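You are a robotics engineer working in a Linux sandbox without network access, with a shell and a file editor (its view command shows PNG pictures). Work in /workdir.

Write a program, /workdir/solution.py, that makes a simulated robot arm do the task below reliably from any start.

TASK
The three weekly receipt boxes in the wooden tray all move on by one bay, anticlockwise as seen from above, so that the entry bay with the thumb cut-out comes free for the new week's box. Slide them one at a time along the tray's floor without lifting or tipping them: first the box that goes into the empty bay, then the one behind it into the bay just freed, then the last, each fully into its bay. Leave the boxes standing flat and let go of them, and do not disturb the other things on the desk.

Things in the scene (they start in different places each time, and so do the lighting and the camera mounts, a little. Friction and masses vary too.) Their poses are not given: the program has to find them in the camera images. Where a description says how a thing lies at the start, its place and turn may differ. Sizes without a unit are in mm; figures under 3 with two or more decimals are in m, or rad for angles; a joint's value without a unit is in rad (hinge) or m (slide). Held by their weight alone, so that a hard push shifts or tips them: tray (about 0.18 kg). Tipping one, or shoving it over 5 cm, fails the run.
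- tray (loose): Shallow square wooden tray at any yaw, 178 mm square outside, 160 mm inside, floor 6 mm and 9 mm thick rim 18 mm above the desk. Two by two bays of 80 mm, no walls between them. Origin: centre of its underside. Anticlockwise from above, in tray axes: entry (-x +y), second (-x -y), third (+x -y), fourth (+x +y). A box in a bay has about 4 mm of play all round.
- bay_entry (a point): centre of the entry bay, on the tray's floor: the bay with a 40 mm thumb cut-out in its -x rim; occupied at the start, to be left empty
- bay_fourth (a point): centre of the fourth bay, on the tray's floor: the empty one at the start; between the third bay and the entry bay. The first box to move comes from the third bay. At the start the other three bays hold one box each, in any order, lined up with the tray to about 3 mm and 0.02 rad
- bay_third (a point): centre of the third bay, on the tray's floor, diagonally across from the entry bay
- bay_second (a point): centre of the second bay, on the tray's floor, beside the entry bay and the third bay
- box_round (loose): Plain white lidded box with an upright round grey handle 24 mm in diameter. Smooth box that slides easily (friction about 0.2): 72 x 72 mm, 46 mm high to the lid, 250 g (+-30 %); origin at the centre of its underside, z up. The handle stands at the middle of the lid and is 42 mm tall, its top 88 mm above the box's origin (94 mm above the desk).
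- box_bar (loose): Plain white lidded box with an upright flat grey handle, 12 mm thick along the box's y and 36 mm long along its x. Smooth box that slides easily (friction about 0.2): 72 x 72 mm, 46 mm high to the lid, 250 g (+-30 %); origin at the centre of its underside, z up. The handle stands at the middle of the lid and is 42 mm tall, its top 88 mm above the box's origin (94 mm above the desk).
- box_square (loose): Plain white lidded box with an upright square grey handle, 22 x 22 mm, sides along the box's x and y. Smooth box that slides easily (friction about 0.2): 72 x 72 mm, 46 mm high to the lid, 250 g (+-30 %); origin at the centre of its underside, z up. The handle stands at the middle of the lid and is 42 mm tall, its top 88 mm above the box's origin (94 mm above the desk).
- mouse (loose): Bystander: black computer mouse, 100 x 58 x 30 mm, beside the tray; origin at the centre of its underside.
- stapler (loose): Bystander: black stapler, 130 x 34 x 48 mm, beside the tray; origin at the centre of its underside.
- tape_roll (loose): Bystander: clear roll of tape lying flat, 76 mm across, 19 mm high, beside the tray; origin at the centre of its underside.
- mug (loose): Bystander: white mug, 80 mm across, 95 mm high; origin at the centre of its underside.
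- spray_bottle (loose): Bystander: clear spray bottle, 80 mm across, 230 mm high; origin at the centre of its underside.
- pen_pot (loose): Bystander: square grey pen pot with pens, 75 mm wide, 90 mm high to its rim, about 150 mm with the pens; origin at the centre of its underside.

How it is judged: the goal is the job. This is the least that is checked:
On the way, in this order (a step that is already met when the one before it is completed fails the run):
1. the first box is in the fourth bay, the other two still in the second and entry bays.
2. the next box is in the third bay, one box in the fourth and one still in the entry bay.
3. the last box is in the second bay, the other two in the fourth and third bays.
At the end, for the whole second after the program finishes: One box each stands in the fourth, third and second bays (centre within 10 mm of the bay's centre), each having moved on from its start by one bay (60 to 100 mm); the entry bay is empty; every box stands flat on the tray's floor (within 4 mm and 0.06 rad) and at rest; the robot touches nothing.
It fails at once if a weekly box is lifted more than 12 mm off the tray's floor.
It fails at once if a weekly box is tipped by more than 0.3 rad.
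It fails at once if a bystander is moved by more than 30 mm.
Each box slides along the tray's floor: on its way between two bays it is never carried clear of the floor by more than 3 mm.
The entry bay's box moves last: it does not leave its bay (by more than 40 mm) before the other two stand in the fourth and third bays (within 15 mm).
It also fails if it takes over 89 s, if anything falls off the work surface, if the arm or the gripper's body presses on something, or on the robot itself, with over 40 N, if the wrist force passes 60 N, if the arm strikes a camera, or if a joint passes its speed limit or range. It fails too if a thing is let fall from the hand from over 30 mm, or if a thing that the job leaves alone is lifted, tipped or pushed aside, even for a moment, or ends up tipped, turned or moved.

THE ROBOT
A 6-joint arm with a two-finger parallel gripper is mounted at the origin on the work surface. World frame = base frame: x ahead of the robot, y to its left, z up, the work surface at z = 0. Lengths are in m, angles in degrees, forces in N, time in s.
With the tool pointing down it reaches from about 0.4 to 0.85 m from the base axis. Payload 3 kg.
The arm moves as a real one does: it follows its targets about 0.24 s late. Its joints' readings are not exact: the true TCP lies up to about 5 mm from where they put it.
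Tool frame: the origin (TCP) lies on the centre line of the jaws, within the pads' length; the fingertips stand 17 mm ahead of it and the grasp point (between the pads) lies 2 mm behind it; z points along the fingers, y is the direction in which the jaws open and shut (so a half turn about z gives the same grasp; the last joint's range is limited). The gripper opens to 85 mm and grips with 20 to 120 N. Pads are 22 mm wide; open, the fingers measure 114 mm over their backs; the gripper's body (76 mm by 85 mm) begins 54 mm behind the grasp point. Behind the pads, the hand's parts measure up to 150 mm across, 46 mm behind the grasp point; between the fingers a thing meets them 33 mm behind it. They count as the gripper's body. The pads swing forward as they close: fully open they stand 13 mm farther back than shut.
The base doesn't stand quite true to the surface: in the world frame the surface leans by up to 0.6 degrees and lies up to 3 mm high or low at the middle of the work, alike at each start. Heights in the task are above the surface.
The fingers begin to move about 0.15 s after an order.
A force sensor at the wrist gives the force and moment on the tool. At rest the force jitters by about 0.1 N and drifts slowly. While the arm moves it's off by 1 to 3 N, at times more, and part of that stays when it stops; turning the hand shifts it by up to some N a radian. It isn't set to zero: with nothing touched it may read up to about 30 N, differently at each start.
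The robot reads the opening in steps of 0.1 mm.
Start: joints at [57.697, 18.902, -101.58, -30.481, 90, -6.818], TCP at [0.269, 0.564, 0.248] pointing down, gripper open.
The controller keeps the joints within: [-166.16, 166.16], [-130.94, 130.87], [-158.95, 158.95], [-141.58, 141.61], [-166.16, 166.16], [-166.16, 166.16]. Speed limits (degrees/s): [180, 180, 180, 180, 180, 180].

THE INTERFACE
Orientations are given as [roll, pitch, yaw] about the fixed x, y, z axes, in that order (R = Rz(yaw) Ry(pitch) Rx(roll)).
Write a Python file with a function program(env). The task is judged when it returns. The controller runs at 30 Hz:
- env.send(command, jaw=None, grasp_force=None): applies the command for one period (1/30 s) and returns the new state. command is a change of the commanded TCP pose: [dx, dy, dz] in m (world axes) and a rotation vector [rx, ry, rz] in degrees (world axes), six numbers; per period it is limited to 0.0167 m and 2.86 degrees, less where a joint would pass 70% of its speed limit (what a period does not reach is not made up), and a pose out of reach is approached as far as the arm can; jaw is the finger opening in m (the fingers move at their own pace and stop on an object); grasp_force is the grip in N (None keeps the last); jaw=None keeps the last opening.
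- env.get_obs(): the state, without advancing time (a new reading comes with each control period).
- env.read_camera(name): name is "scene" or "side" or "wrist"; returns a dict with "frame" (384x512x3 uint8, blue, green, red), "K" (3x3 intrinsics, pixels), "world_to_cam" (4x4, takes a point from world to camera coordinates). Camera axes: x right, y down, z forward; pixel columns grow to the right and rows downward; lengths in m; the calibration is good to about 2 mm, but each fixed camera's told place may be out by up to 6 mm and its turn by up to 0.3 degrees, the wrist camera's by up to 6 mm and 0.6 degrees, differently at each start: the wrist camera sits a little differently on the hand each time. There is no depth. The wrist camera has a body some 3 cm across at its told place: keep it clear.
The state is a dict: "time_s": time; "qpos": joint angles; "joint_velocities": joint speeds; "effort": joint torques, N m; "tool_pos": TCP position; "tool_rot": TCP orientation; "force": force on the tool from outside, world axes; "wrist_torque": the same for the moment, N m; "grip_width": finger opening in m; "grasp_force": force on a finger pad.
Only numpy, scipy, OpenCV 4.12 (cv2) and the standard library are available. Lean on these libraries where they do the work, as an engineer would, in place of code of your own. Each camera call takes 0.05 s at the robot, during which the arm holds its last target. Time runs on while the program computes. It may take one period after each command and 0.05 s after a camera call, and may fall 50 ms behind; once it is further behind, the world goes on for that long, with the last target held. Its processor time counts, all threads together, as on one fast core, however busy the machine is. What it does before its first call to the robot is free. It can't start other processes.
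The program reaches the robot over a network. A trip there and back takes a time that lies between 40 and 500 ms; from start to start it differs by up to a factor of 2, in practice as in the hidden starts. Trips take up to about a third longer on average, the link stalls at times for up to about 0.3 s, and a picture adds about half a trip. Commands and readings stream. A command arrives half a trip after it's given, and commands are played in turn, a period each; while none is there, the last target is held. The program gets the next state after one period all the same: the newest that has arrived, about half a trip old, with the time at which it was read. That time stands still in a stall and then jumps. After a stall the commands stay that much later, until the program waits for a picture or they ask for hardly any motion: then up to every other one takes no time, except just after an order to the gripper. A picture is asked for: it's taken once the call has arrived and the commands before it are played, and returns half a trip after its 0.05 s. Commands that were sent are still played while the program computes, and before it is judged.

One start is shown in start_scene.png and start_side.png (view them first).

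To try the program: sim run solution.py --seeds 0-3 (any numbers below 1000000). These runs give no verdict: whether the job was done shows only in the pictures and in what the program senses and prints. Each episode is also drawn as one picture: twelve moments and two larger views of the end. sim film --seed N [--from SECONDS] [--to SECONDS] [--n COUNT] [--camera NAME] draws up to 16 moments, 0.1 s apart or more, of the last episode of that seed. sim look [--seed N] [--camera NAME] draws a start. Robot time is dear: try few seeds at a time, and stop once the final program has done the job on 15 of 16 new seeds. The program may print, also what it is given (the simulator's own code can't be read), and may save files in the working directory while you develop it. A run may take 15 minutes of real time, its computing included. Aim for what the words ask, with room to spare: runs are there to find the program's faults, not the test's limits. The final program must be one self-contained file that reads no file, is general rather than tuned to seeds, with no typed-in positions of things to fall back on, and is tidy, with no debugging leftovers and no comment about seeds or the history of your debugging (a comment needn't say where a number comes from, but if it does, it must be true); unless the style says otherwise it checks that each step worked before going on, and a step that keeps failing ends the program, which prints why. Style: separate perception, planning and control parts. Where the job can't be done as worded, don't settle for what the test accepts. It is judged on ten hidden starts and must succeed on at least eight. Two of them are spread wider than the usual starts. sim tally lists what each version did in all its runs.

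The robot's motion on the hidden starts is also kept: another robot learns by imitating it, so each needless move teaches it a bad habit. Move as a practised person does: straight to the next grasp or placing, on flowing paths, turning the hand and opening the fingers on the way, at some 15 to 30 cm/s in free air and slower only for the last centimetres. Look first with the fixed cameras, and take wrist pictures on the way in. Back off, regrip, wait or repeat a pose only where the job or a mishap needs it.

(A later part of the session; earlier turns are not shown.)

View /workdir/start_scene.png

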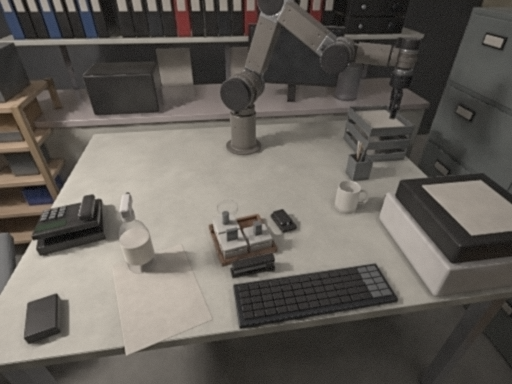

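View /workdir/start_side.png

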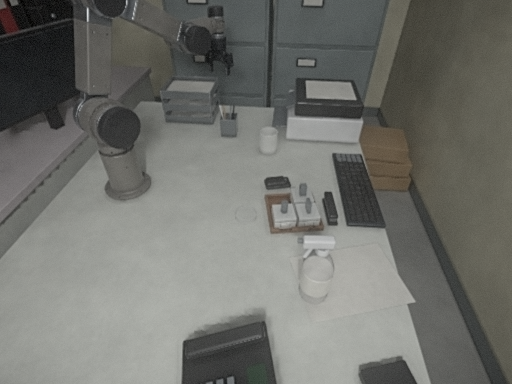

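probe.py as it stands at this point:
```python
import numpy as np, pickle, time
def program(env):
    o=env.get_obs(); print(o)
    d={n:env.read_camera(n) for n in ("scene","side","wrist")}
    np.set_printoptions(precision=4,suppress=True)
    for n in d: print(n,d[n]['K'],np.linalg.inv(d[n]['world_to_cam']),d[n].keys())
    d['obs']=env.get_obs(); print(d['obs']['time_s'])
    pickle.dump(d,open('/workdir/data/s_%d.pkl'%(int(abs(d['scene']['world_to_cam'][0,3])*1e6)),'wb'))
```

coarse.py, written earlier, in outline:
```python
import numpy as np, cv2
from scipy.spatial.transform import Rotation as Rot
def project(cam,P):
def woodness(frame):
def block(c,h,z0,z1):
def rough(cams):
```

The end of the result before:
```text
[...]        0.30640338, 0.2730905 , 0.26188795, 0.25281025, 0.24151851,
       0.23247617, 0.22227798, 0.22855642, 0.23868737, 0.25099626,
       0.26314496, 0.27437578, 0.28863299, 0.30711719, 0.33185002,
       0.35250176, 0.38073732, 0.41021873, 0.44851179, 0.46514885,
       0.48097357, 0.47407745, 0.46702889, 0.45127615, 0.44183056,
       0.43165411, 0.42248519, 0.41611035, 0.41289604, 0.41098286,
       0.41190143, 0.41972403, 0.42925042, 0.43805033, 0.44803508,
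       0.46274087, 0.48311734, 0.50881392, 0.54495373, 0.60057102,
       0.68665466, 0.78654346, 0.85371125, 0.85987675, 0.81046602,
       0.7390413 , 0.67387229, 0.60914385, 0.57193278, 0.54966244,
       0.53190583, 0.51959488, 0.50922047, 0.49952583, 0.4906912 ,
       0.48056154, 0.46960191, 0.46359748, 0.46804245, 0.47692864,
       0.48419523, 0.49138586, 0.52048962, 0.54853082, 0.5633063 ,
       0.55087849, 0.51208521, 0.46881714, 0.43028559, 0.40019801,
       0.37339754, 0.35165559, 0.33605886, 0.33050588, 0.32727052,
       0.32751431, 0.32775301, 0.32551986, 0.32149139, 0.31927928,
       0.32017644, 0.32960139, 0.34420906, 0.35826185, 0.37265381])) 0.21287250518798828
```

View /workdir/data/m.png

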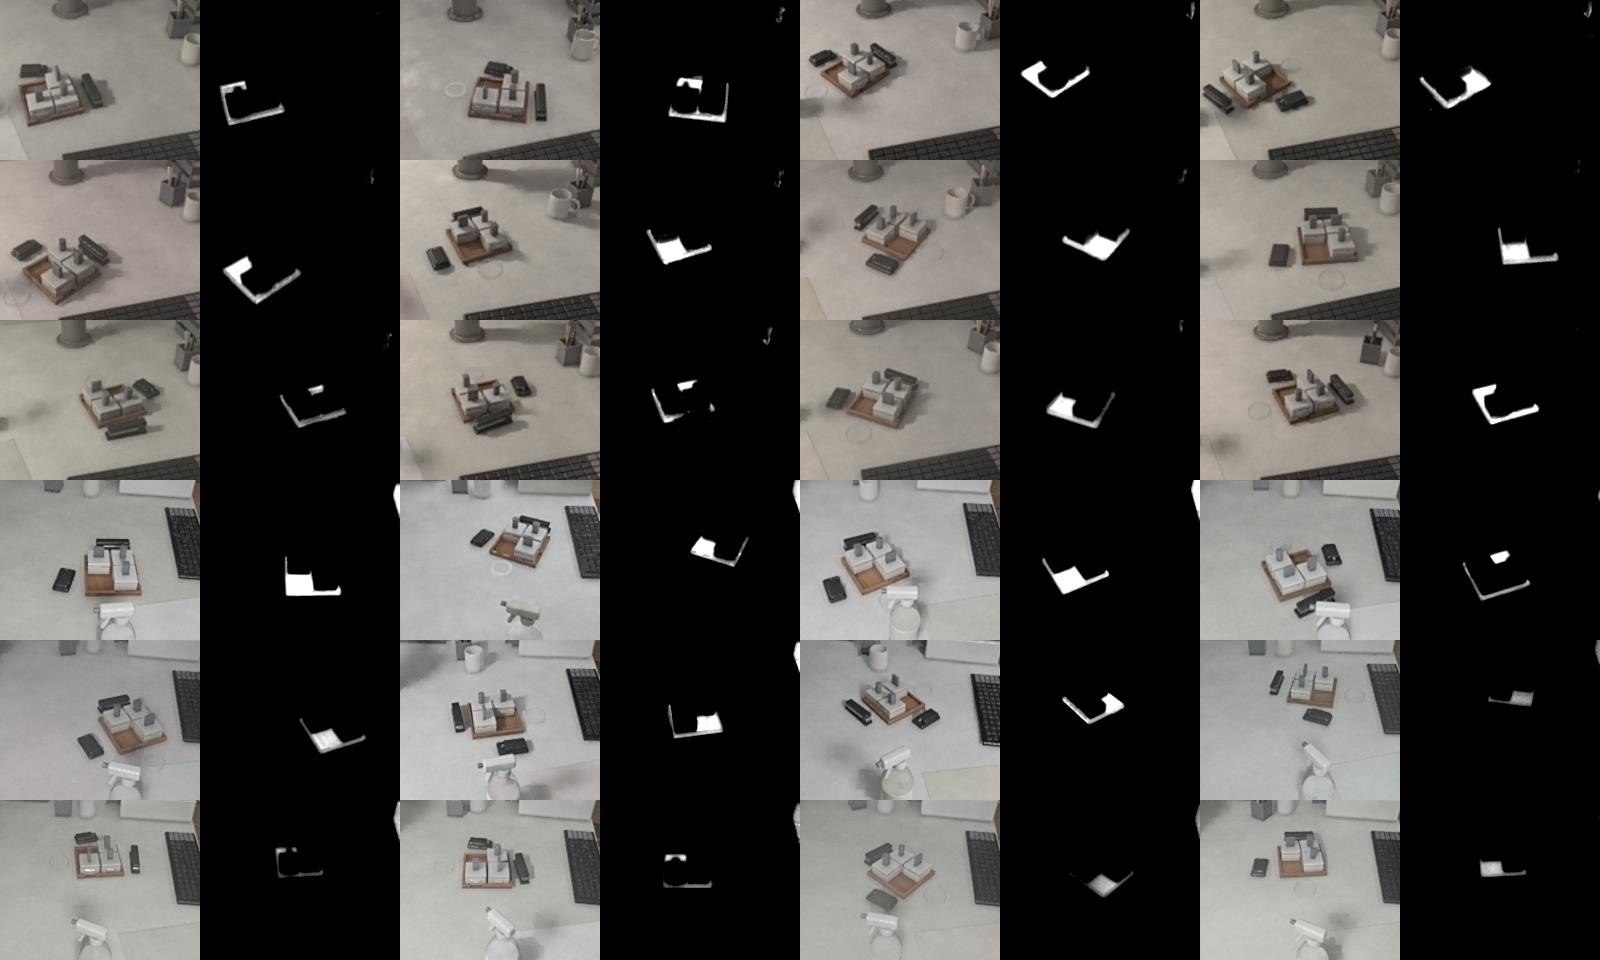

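```bash
cd /workdir; rm data/s_*; cat coarse.py > probe.py; cat >> probe.py <<'E'
import pickle
def program(env):
    o=env.get_obs(); log=[]; pics=[]
    cams=[env.read_camera(n) for n in ('scene','side')]
    pos,yaw,sc,_=match(cams,rough(cams)); xy=pos.mean(0); print(pos,np.degrees(yaw),sc)
    st=dict(p=o['tool_pos'].copy(),R=Rot.from_euler('xyz',o['tool_rot'],degrees=True))
    def send(c,jaw=None):
        s=env.send(c,jaw); log.append((st['p'].copy(),s)); return s
    def go(p,y,T,jaw=None,wait=14):
        R=Rot.from_euler('xyz',[np.pi,0,y]); d=p-st['p']; r=(R*st['R'].inv()).as_rotvec(degrees=True); n=int(T*30)
        t=np.linspace(0,1,n+1); s=np.diff(10*t**3-15*t**4+6*t**5)
        for k in s: st['p']=st['p']+d*k; send(np.r_[d*k,r*k],jaw)
        st['R']=R
        for k in range(wait): send(np.zeros(6))
        c=env.read_camera('wrist'); send(np.zeros(6)); pics.append((c,env.get_obs(),st['p'].copy(),y))
    h=(yaw+np.radians(10))%(np.pi/2)-np.radians(10)
    e=lambda a:np.array([np.cos(a),np.sin(a)])
    go(np.r_[xy+0.03*e(h),0.22],h,3.0,wait=0)
    go(np.r_[xy+0.03*e(h),0.22],h,.1)
    go(np.r_[xy+0.02*e(h),0.16],h,.8,0.055)
    h2=h+(np.pi/2 if h<0.5 else -np.pi/2)
    go(np.r_[xy+0.02*e(h2),0.18],h2,1.5,0.04)
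    go(np.r_[xy+Rot.from_euler('z',yaw).apply([.04,-.04,0])[:2],0.13],h,1.5,0.055)
    pickle.dump(dict(cams=cams,pics=pics,log=log,xy=xy,yaw=yaw),open('/workdir/data/p_%d.pkl'%(int(abs(cams[0]['world_to_cam'][0,3])*1e6)),'wb'))
E
sim run probe.py --seeds 0,3,7 || sim run probe.py --seeds 0-2; ls -t data/p_*
python -c "
import pickle,glob,cv2,numpy as np
D=[pickle.load(open(f,'rb')) for f in sorted(glob.glob('data/p_*'))]
cv2.imwrite('data/m.png',np.vstack([np.hstack([p[0]['frame'] for p in d['pics'][1:]]) for d in D]))"
```

View /workdir/data/m.png

```text
seed 0: ran (15.31 s, 0.12 s of it while the program computed)
  peaks (forces smoothed over 0.04 s; joint_speed as a share of its limit): {'wrist_N': 1.19, 'joint_speed': 0.47}
  printed:
    [[ 0.57466285 -0.13924172]
     [ 0.59532474 -0.13555487]] 192.00000000000003 [0.81733924 0.90241426]
seed 3: ran (14.25 s, 0.13 s of it while the program computed)
  peaks (forces smoothed over 0.04 s; joint_speed as a share of its limit): {'wrist_N': 0.98, 'joint_speed': 0.47}
  printed:
    [[ 0.51562407 -0.13375697]
     [ 0.52420151 -0.13300072]] 28.0 [0.90906149 0.80168575]
seed 7: ran (13.69 s, 0.13 s of it while the program computed)
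  peaks (forces smoothed over 0.04 s; joint_speed as a share of its limit): {'wrist_N': 0.87, 'joint_speed': 0.46}
  printed:
    [[0.5559815  0.1078676 ]
     [0.56813548 0.11339674]] 264.0 [0.91360831 0.77341342]
seed 0 drawn, picture: /workdir/pics/film_4_0.png
seed 3 drawn, picture: /workdir/pics/film_4_3.png
seed 7 drawn, picture: /workdir/pics/film_4_7.png
3 run
data/p_106297.pkl
data/p_94826.pkl
data/p_106142.pkl
```

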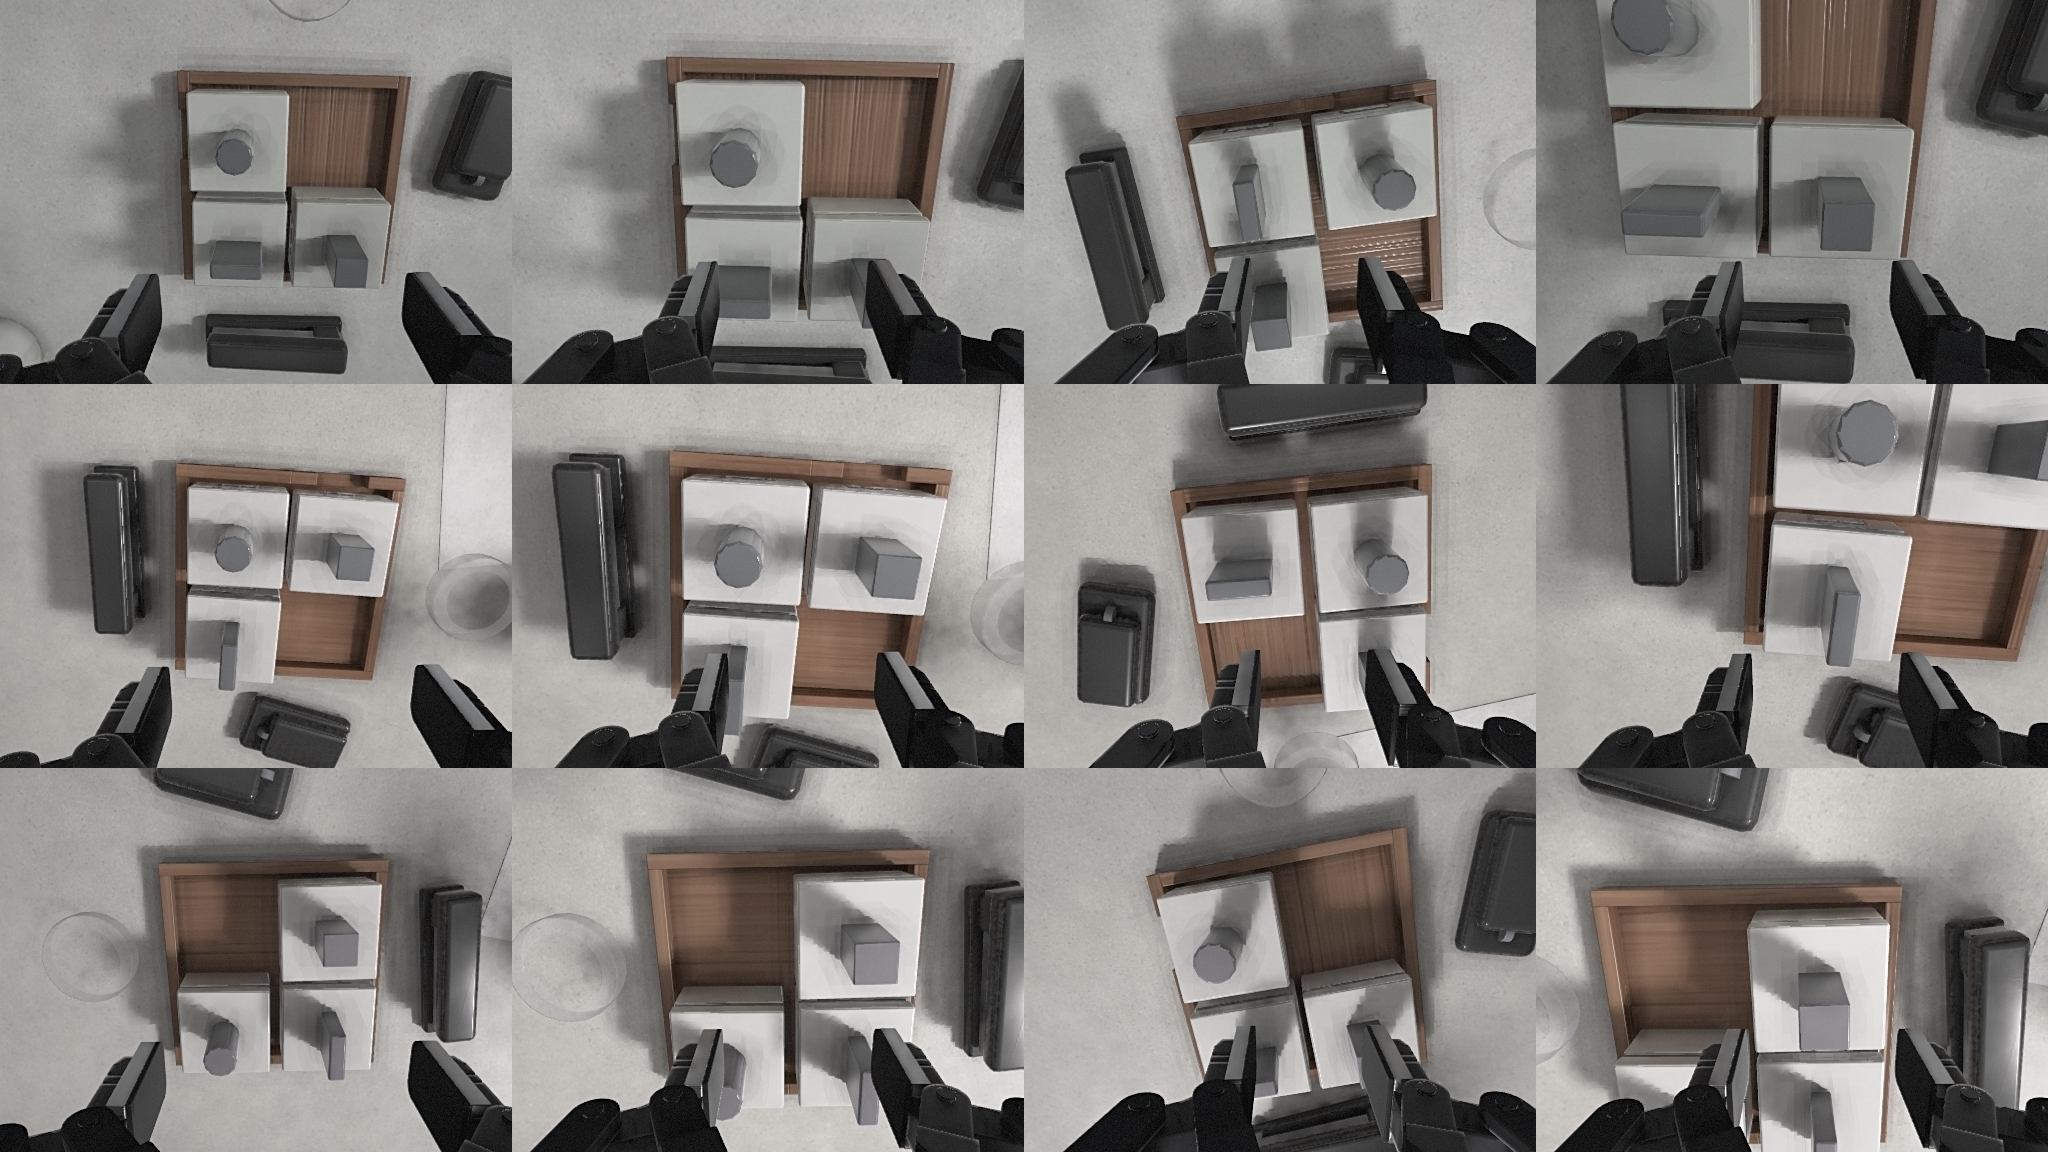

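```bash
cd /workdir; cat > a1.py <<'E'
import pickle,glob,cv2,numpy as np
from coarse import *
np.set_printoptions(precision=4,suppress=True,linewidth=150)
D=[pickle.load(open(f,'rb')) for f in sorted(glob.glob('data/p_*'))]
rows=[]
for d in D:
    print(d['pics'][0][0]['K'].ravel())
    for i,(c,o,p,y) in enumerate(d['pics']):
        T=np.eye(4);T[:3,:3]=Rot.from_euler('xyz',o['tool_rot'],degrees=True).as_matrix();T[:3,3]=o['tool_pos']
        M=np.linalg.inv(c['world_to_cam']@T)
        print(M[:3,3]*1000,Rot.from_matrix(M[:3,:3]).as_euler('xyz',degrees=True),(o['tool_pos']-p)*1000,o['tool_rot'],o['grip_width'],o['force'],o['time_s'])
        if i==1:
            w=o['grip_width']/2
            P=np.array([[x,s*w,z] for s in(-1,1) for x,z in((.011,-.0335),(.011,.004),(-.011,.004),(-.011,-.0335))])
            uv=project(c,P@T[:3,:3].T+T[:3,3])
            im=cv2.resize((255*(c['frame']/255.)**.6).astype(np.uint8),None,fx=4,fy=4,interpolation=cv2.INTER_CUBIC)
            for q in uv.reshape(2,4,2): cv2.polylines(im,[np.int32((q+.5)*4)],True,(0,0,255),1)
            rows.append(im[250*4:,60*4:])
cv2.imwrite('data/m.png',np.vstack(rows))
d=D[0]
for p,s in d['log'][:110:5]: print(s['time_s'],p,s['tool_pos'],s['force'])
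E
python a1.py
```

View /workdir/data/m.png

```text
[413.1364   0.     259.6203   0.     413.1364 194.3474   0.       0.       1.    ]
[  75.2178  -13.5244 -126.911 ] [-17.7547  -0.0531  89.4105] [-0.8308  1.5166  0.7657] [-179.9849   -0.0947   -5.8056] 0.08534599999999999 [ 2.16   -8.1482  0.8952] 4.4333
[  78.4969   -9.2415 -126.3243] [-17.8039  -0.0443  89.9932] [0.0181 0.3051 0.5708] [-179.989    -0.065    -5.9905] 0.08534599999999999 [ 1.8634 -7.9897  1.0354] 5.4583
[  78.6613   -9.2632 -126.7964] [-17.8013  -0.045   89.994 ] [ 0.3804 -1.2832  0.7127] [-179.9884   -0.0689   -6.144 ] 0.055043999999999996 [ 1.89   -8.4344  1.0169] 7.1917
[  78.5609   -8.8773 -125.802 ] [-17.8061  -0.0498  90.1327] [ 0.2026 -0.203   0.4178] [179.9333   0.0386  74.71  ] 0.040032 [ 1.3487 -6.0871  0.7857] 9.625
[  78.2903  -10.0812 -126.6817] [-17.8007  -0.0448  89.8309] [-0.0416  0.6694  0.6187] [-179.9134   -0.0472   -5.9581] 0.055043999999999996 [ 1.8269 -8.3099  0.3988] 12.15
[413.1364   0.     259.6203   0.     413.1364 194.3474   0.       0.       1.    ]
[  75.9669  -17.6343 -128.0498] [-17.6653   0.0379  89.5094] [-0.5329  1.1191  0.8607] [179.9457  -0.092   12.0734] 0.08534599999999999 [  6.6013   4.7563 -12.0261] 5.025
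[  78.5006   -9.2455 -126.3163] [-17.8045  -0.0447  89.9941] [-0.0108  0.1384  0.5679] [179.968   -0.054   12.0096] 0.08534599999999999 [  6.4214   4.6602 -11.791 ] 6.225
[  78.622    -9.2068 -126.6912] [-17.8003  -0.0422  89.9929] [0.1089 0.3576 0.6352] [-179.976    -0.0912   12.0097] 0.055043999999999996 [  7.2282   4.8352 -11.4481] 8.2583
[  77.6524   -9.065  -125.8716] [-17.8049  -0.0426  90.1605] [0.0903 0.1337 0.5133] [179.9782  -0.0644  92.742 ] 0.040032 [  1.5058   6.8587 -11.4907] 10.95
[  79.2256  -11.8049 -127.3347] [-17.7782  -0.0287  89.5303] [0.0946 0.8228 0.692 ] [-179.9684   -0.0797   12.0912] 0.055043999999999996 [  6.3561   4.9389 -11.6883] 13.6167
[413.1364   0.     259.6203   0.     413.1364 194.3474   0.       0.       1.    ]
[  79.0515  -16.5794 -127.3808] [-17.7228   0.0438  89.6765] [-0.5733  1.5113  0.8766] [179.9199  -0.0727  28.0795] 0.08534599999999999 [ 3.5637 -0.6531  0.5497] 4.5917
[  78.5021   -9.245  -126.3249] [-17.8035  -0.0443  89.9938] [0.0584 0.3196 0.5704] [-179.9922   -0.0865   28.0099] 0.08534599999999999 [ 3.188  -0.3258  0.2049] 5.7167
[  78.6759   -9.1246 -126.9203] [-17.8019  -0.0416  89.9937] [0.1278 0.3016 0.6922] [-179.996    -0.0897   28.0099] 0.055043999999999996 [ 3.4987 -0.7899  0.1592] 7.5417
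[  78.3902   -8.8828 -125.8301] [-17.7996  -0.0498  90.1355] [0.2033 0.2121 0.4289] [179.9686  -0.0643 108.721 ] 0.040032 [2.6203 0.211  0.172 ] 10.025
[  78.1062   -9.8883 -126.2294] [-17.8516  -0.1014  89.8604] [-0.2656  0.4467  0.4207] [-179.9574   -0.0551   28.0415] 0.055043999999999996 [ 3.5309 -0.4608  0.0164] 12.6167
0.9583 [0.2689 0.5639 0.2477] [0.2689 0.564  0.2477] [ 1.8737 -6.4842  0.7303]
1.1 [0.2698 0.5627 0.2477] [0.2689 0.564  0.2477] [ 1.9974 -6.2925  0.6772]
1.2417 [0.2738 0.5571 0.2473] [0.2689 0.564  0.2477] [ 1.9072 -6.4066  0.7701]
1.4583 [0.2826 0.5447 0.2466] [0.2689 0.5639 0.2477] [ 2.0127 -6.3535  0.8169]
1.6083 [0.2969 0.5244 0.2453] [0.2689 0.564  0.2484] [ 1.9163 -6.6806  0.6912]
1.7667 [0.3169 0.4961 0.2436] [0.2709 0.5609 0.2486] [ 2.0959 -7.8594  0.9158]
1.9333 [0.3421 0.4605 0.2414] [0.2776 0.552  0.2478] [ 2.7402 -4.7594 -0.7749]
2.1083 [0.3714 0.4191 0.2389] [0.2897 0.5353 0.2467] [ 2.0272 -7.0129  0.4383]
2.2917 [0.4036 0.3736 0.2362] [0.3088 0.5089 0.2451] [ 1.7257 -5.4432  0.6238]
2.4417 [0.4371 0.3262 0.2333] [0.3291 0.4809 0.2434] [ 2.1278 -4.8208  1.9423]
2.6167 [0.4703 0.2793 0.2304] [0.3574 0.4415 0.2411] [ 2.6627 -7.6043  1.3788]
2.75 [0.5015 0.2352 0.2278] [0.3817 0.4078 0.239 ] [ 4.9981 -7.5949  0.6617]
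2.9333 [0.5293 0.1959 0.2254] [0.4172 0.358  0.236 ] [ 0.7625 -7.6189  0.1615]
3.1167 [0.5525 0.1631 0.2234] [0.4534 0.307  0.234 ] [  4.0462 -10.0545  -0.4005]
3.275 [0.5703 0.138  0.2219] [0.4815 0.2633 0.2319] [ 3.4075 -9.6172  0.733 ]
3.4417 [0.5824 0.1209 0.2208] [0.5095 0.2213 0.2282] [ 1.2455 -7.2242  2.9257]
3.6083 [0.5891 0.1114 0.2202] [0.5349 0.185  0.2263] [ 1.2507 -7.7124 -0.6545]
3.775 [0.5916 0.1079 0.22  ] [0.5561 0.1553 0.2253] [ 1.7023 -8.0721  0.242 ]
4.4333 [0.5919 0.1075 0.22  ] [0.5911 0.109  0.2208] [ 2.16   -8.1482  0.8952]
4.6083 [0.5919 0.1075 0.22  ] [0.5917 0.1081 0.2206] [ 1.5178 -7.815   0.6747]
4.7667 [0.5919 0.1075 0.22  ] [0.5919 0.1079 0.2206] [ 1.6383 -7.7074  0.887 ]
4.9333 [0.5919 0.1075 0.22  ] [0.5919 0.1078 0.2206] [ 1.7186 -8.2087  0.9218]
```

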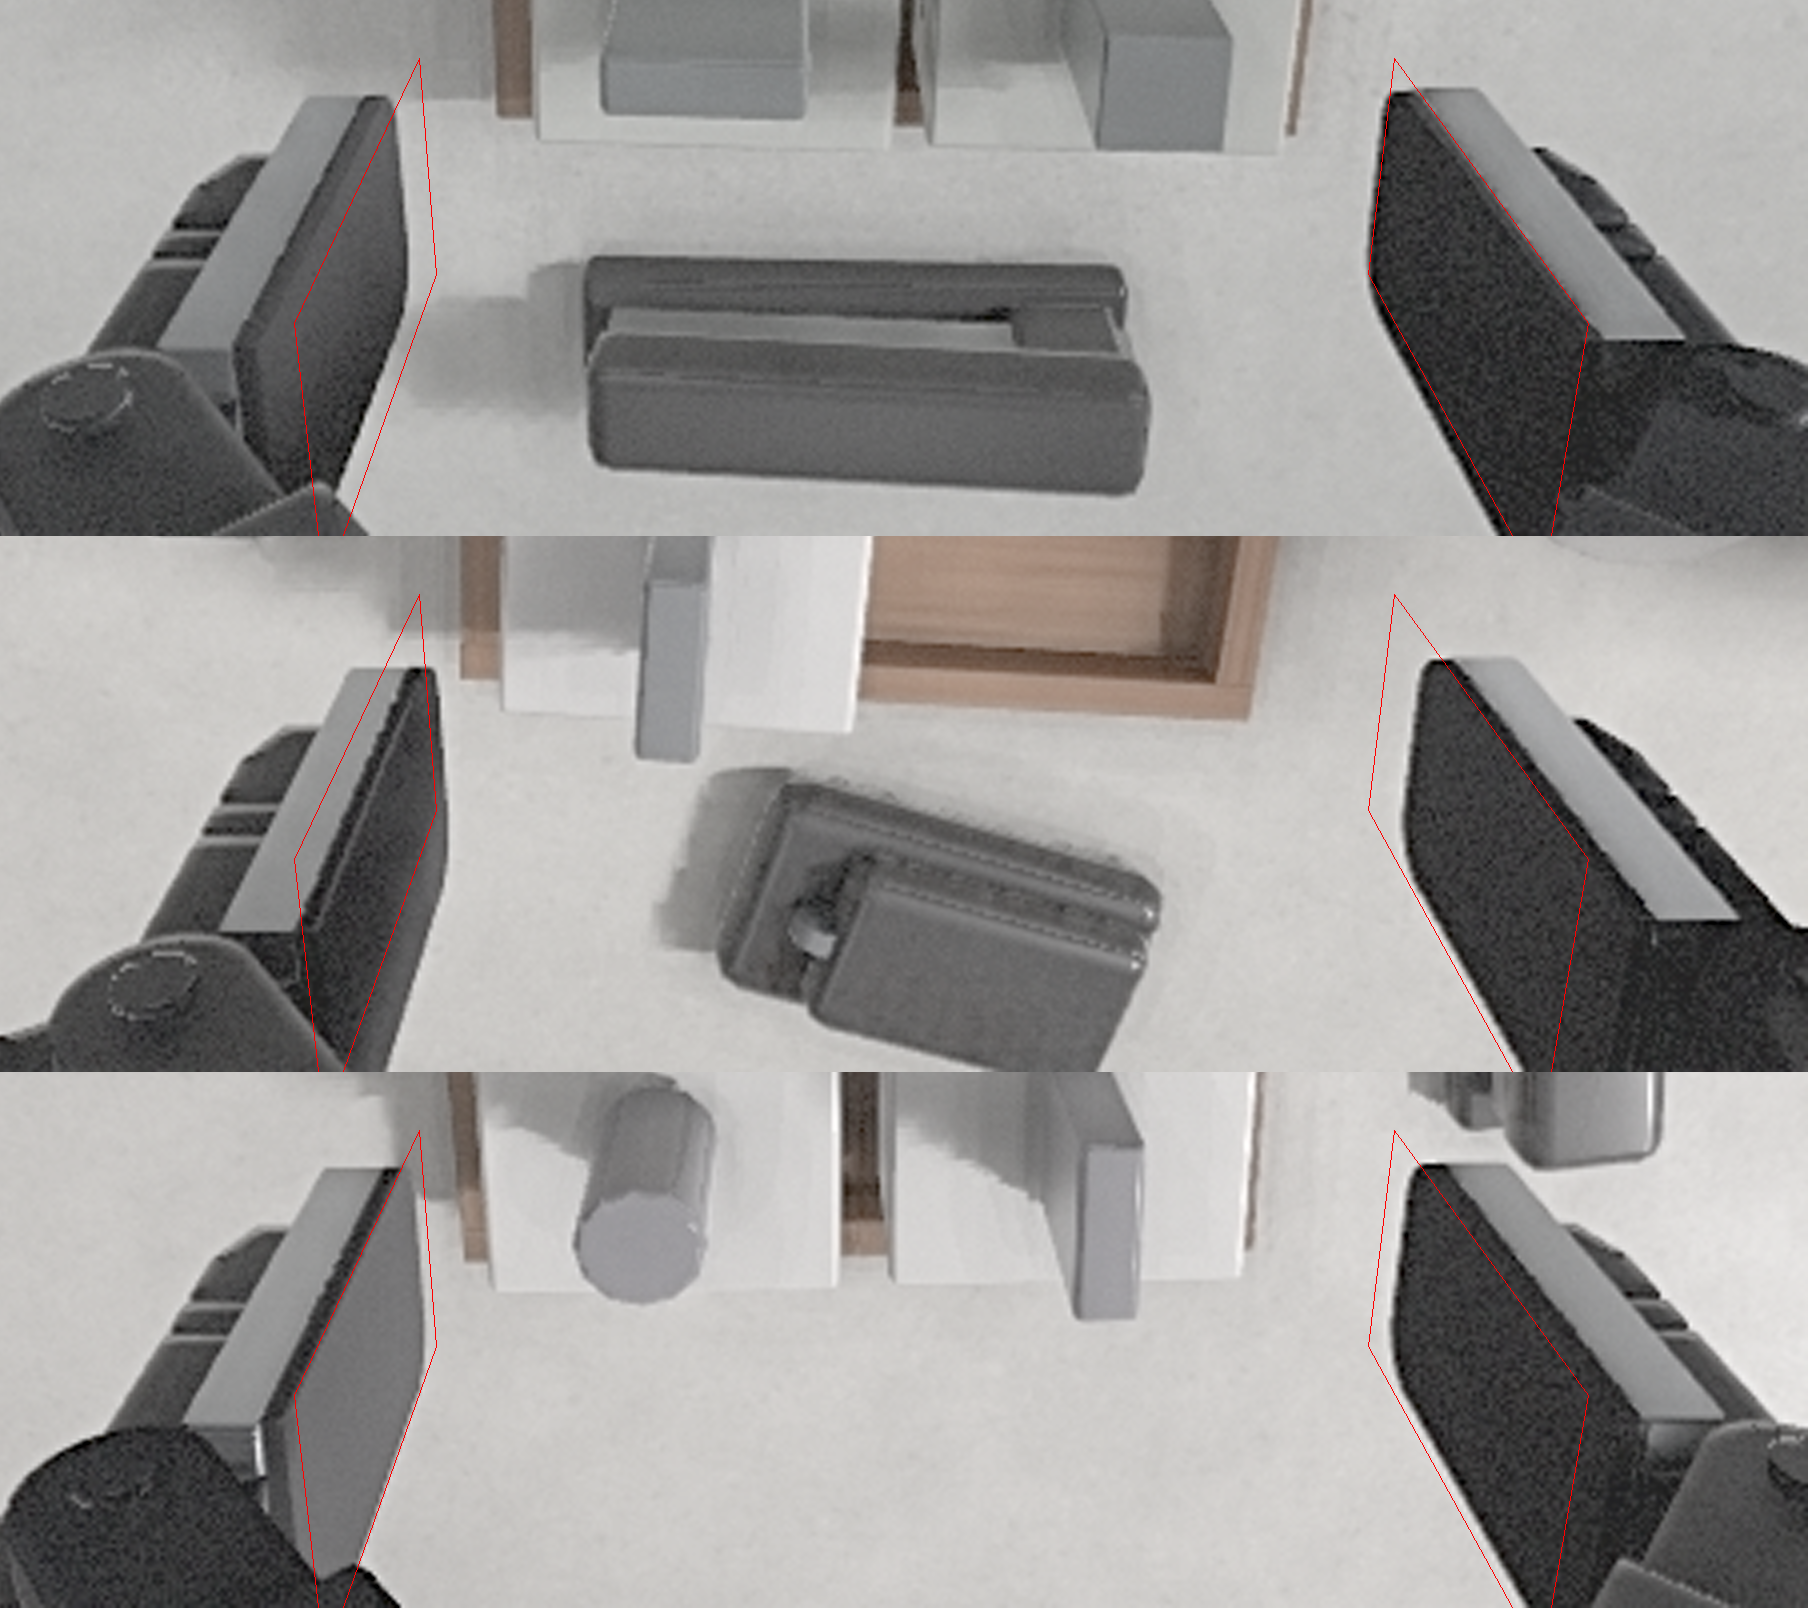

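```bash
cd /workdir; python -c "
import pickle,glob,cv2,numpy as np
D=[pickle.load(open(f,'rb')) for f in sorted(glob.glob('data/p_*'))]
f=lambda d,i:cv2.resize(d['pics'][i][0]['frame'][50:320,140:420],None,fx=3.4,fy=3.4,interpolation=cv2.INTER_CUBIC)
cv2.imwrite('data/m.png',np.vstack([np.hstack([f(D[0],1),f(D[1],1)]),np.hstack([f(D[2],0),f(D[1],3)])]))"
```

View /workdir/data/m.png

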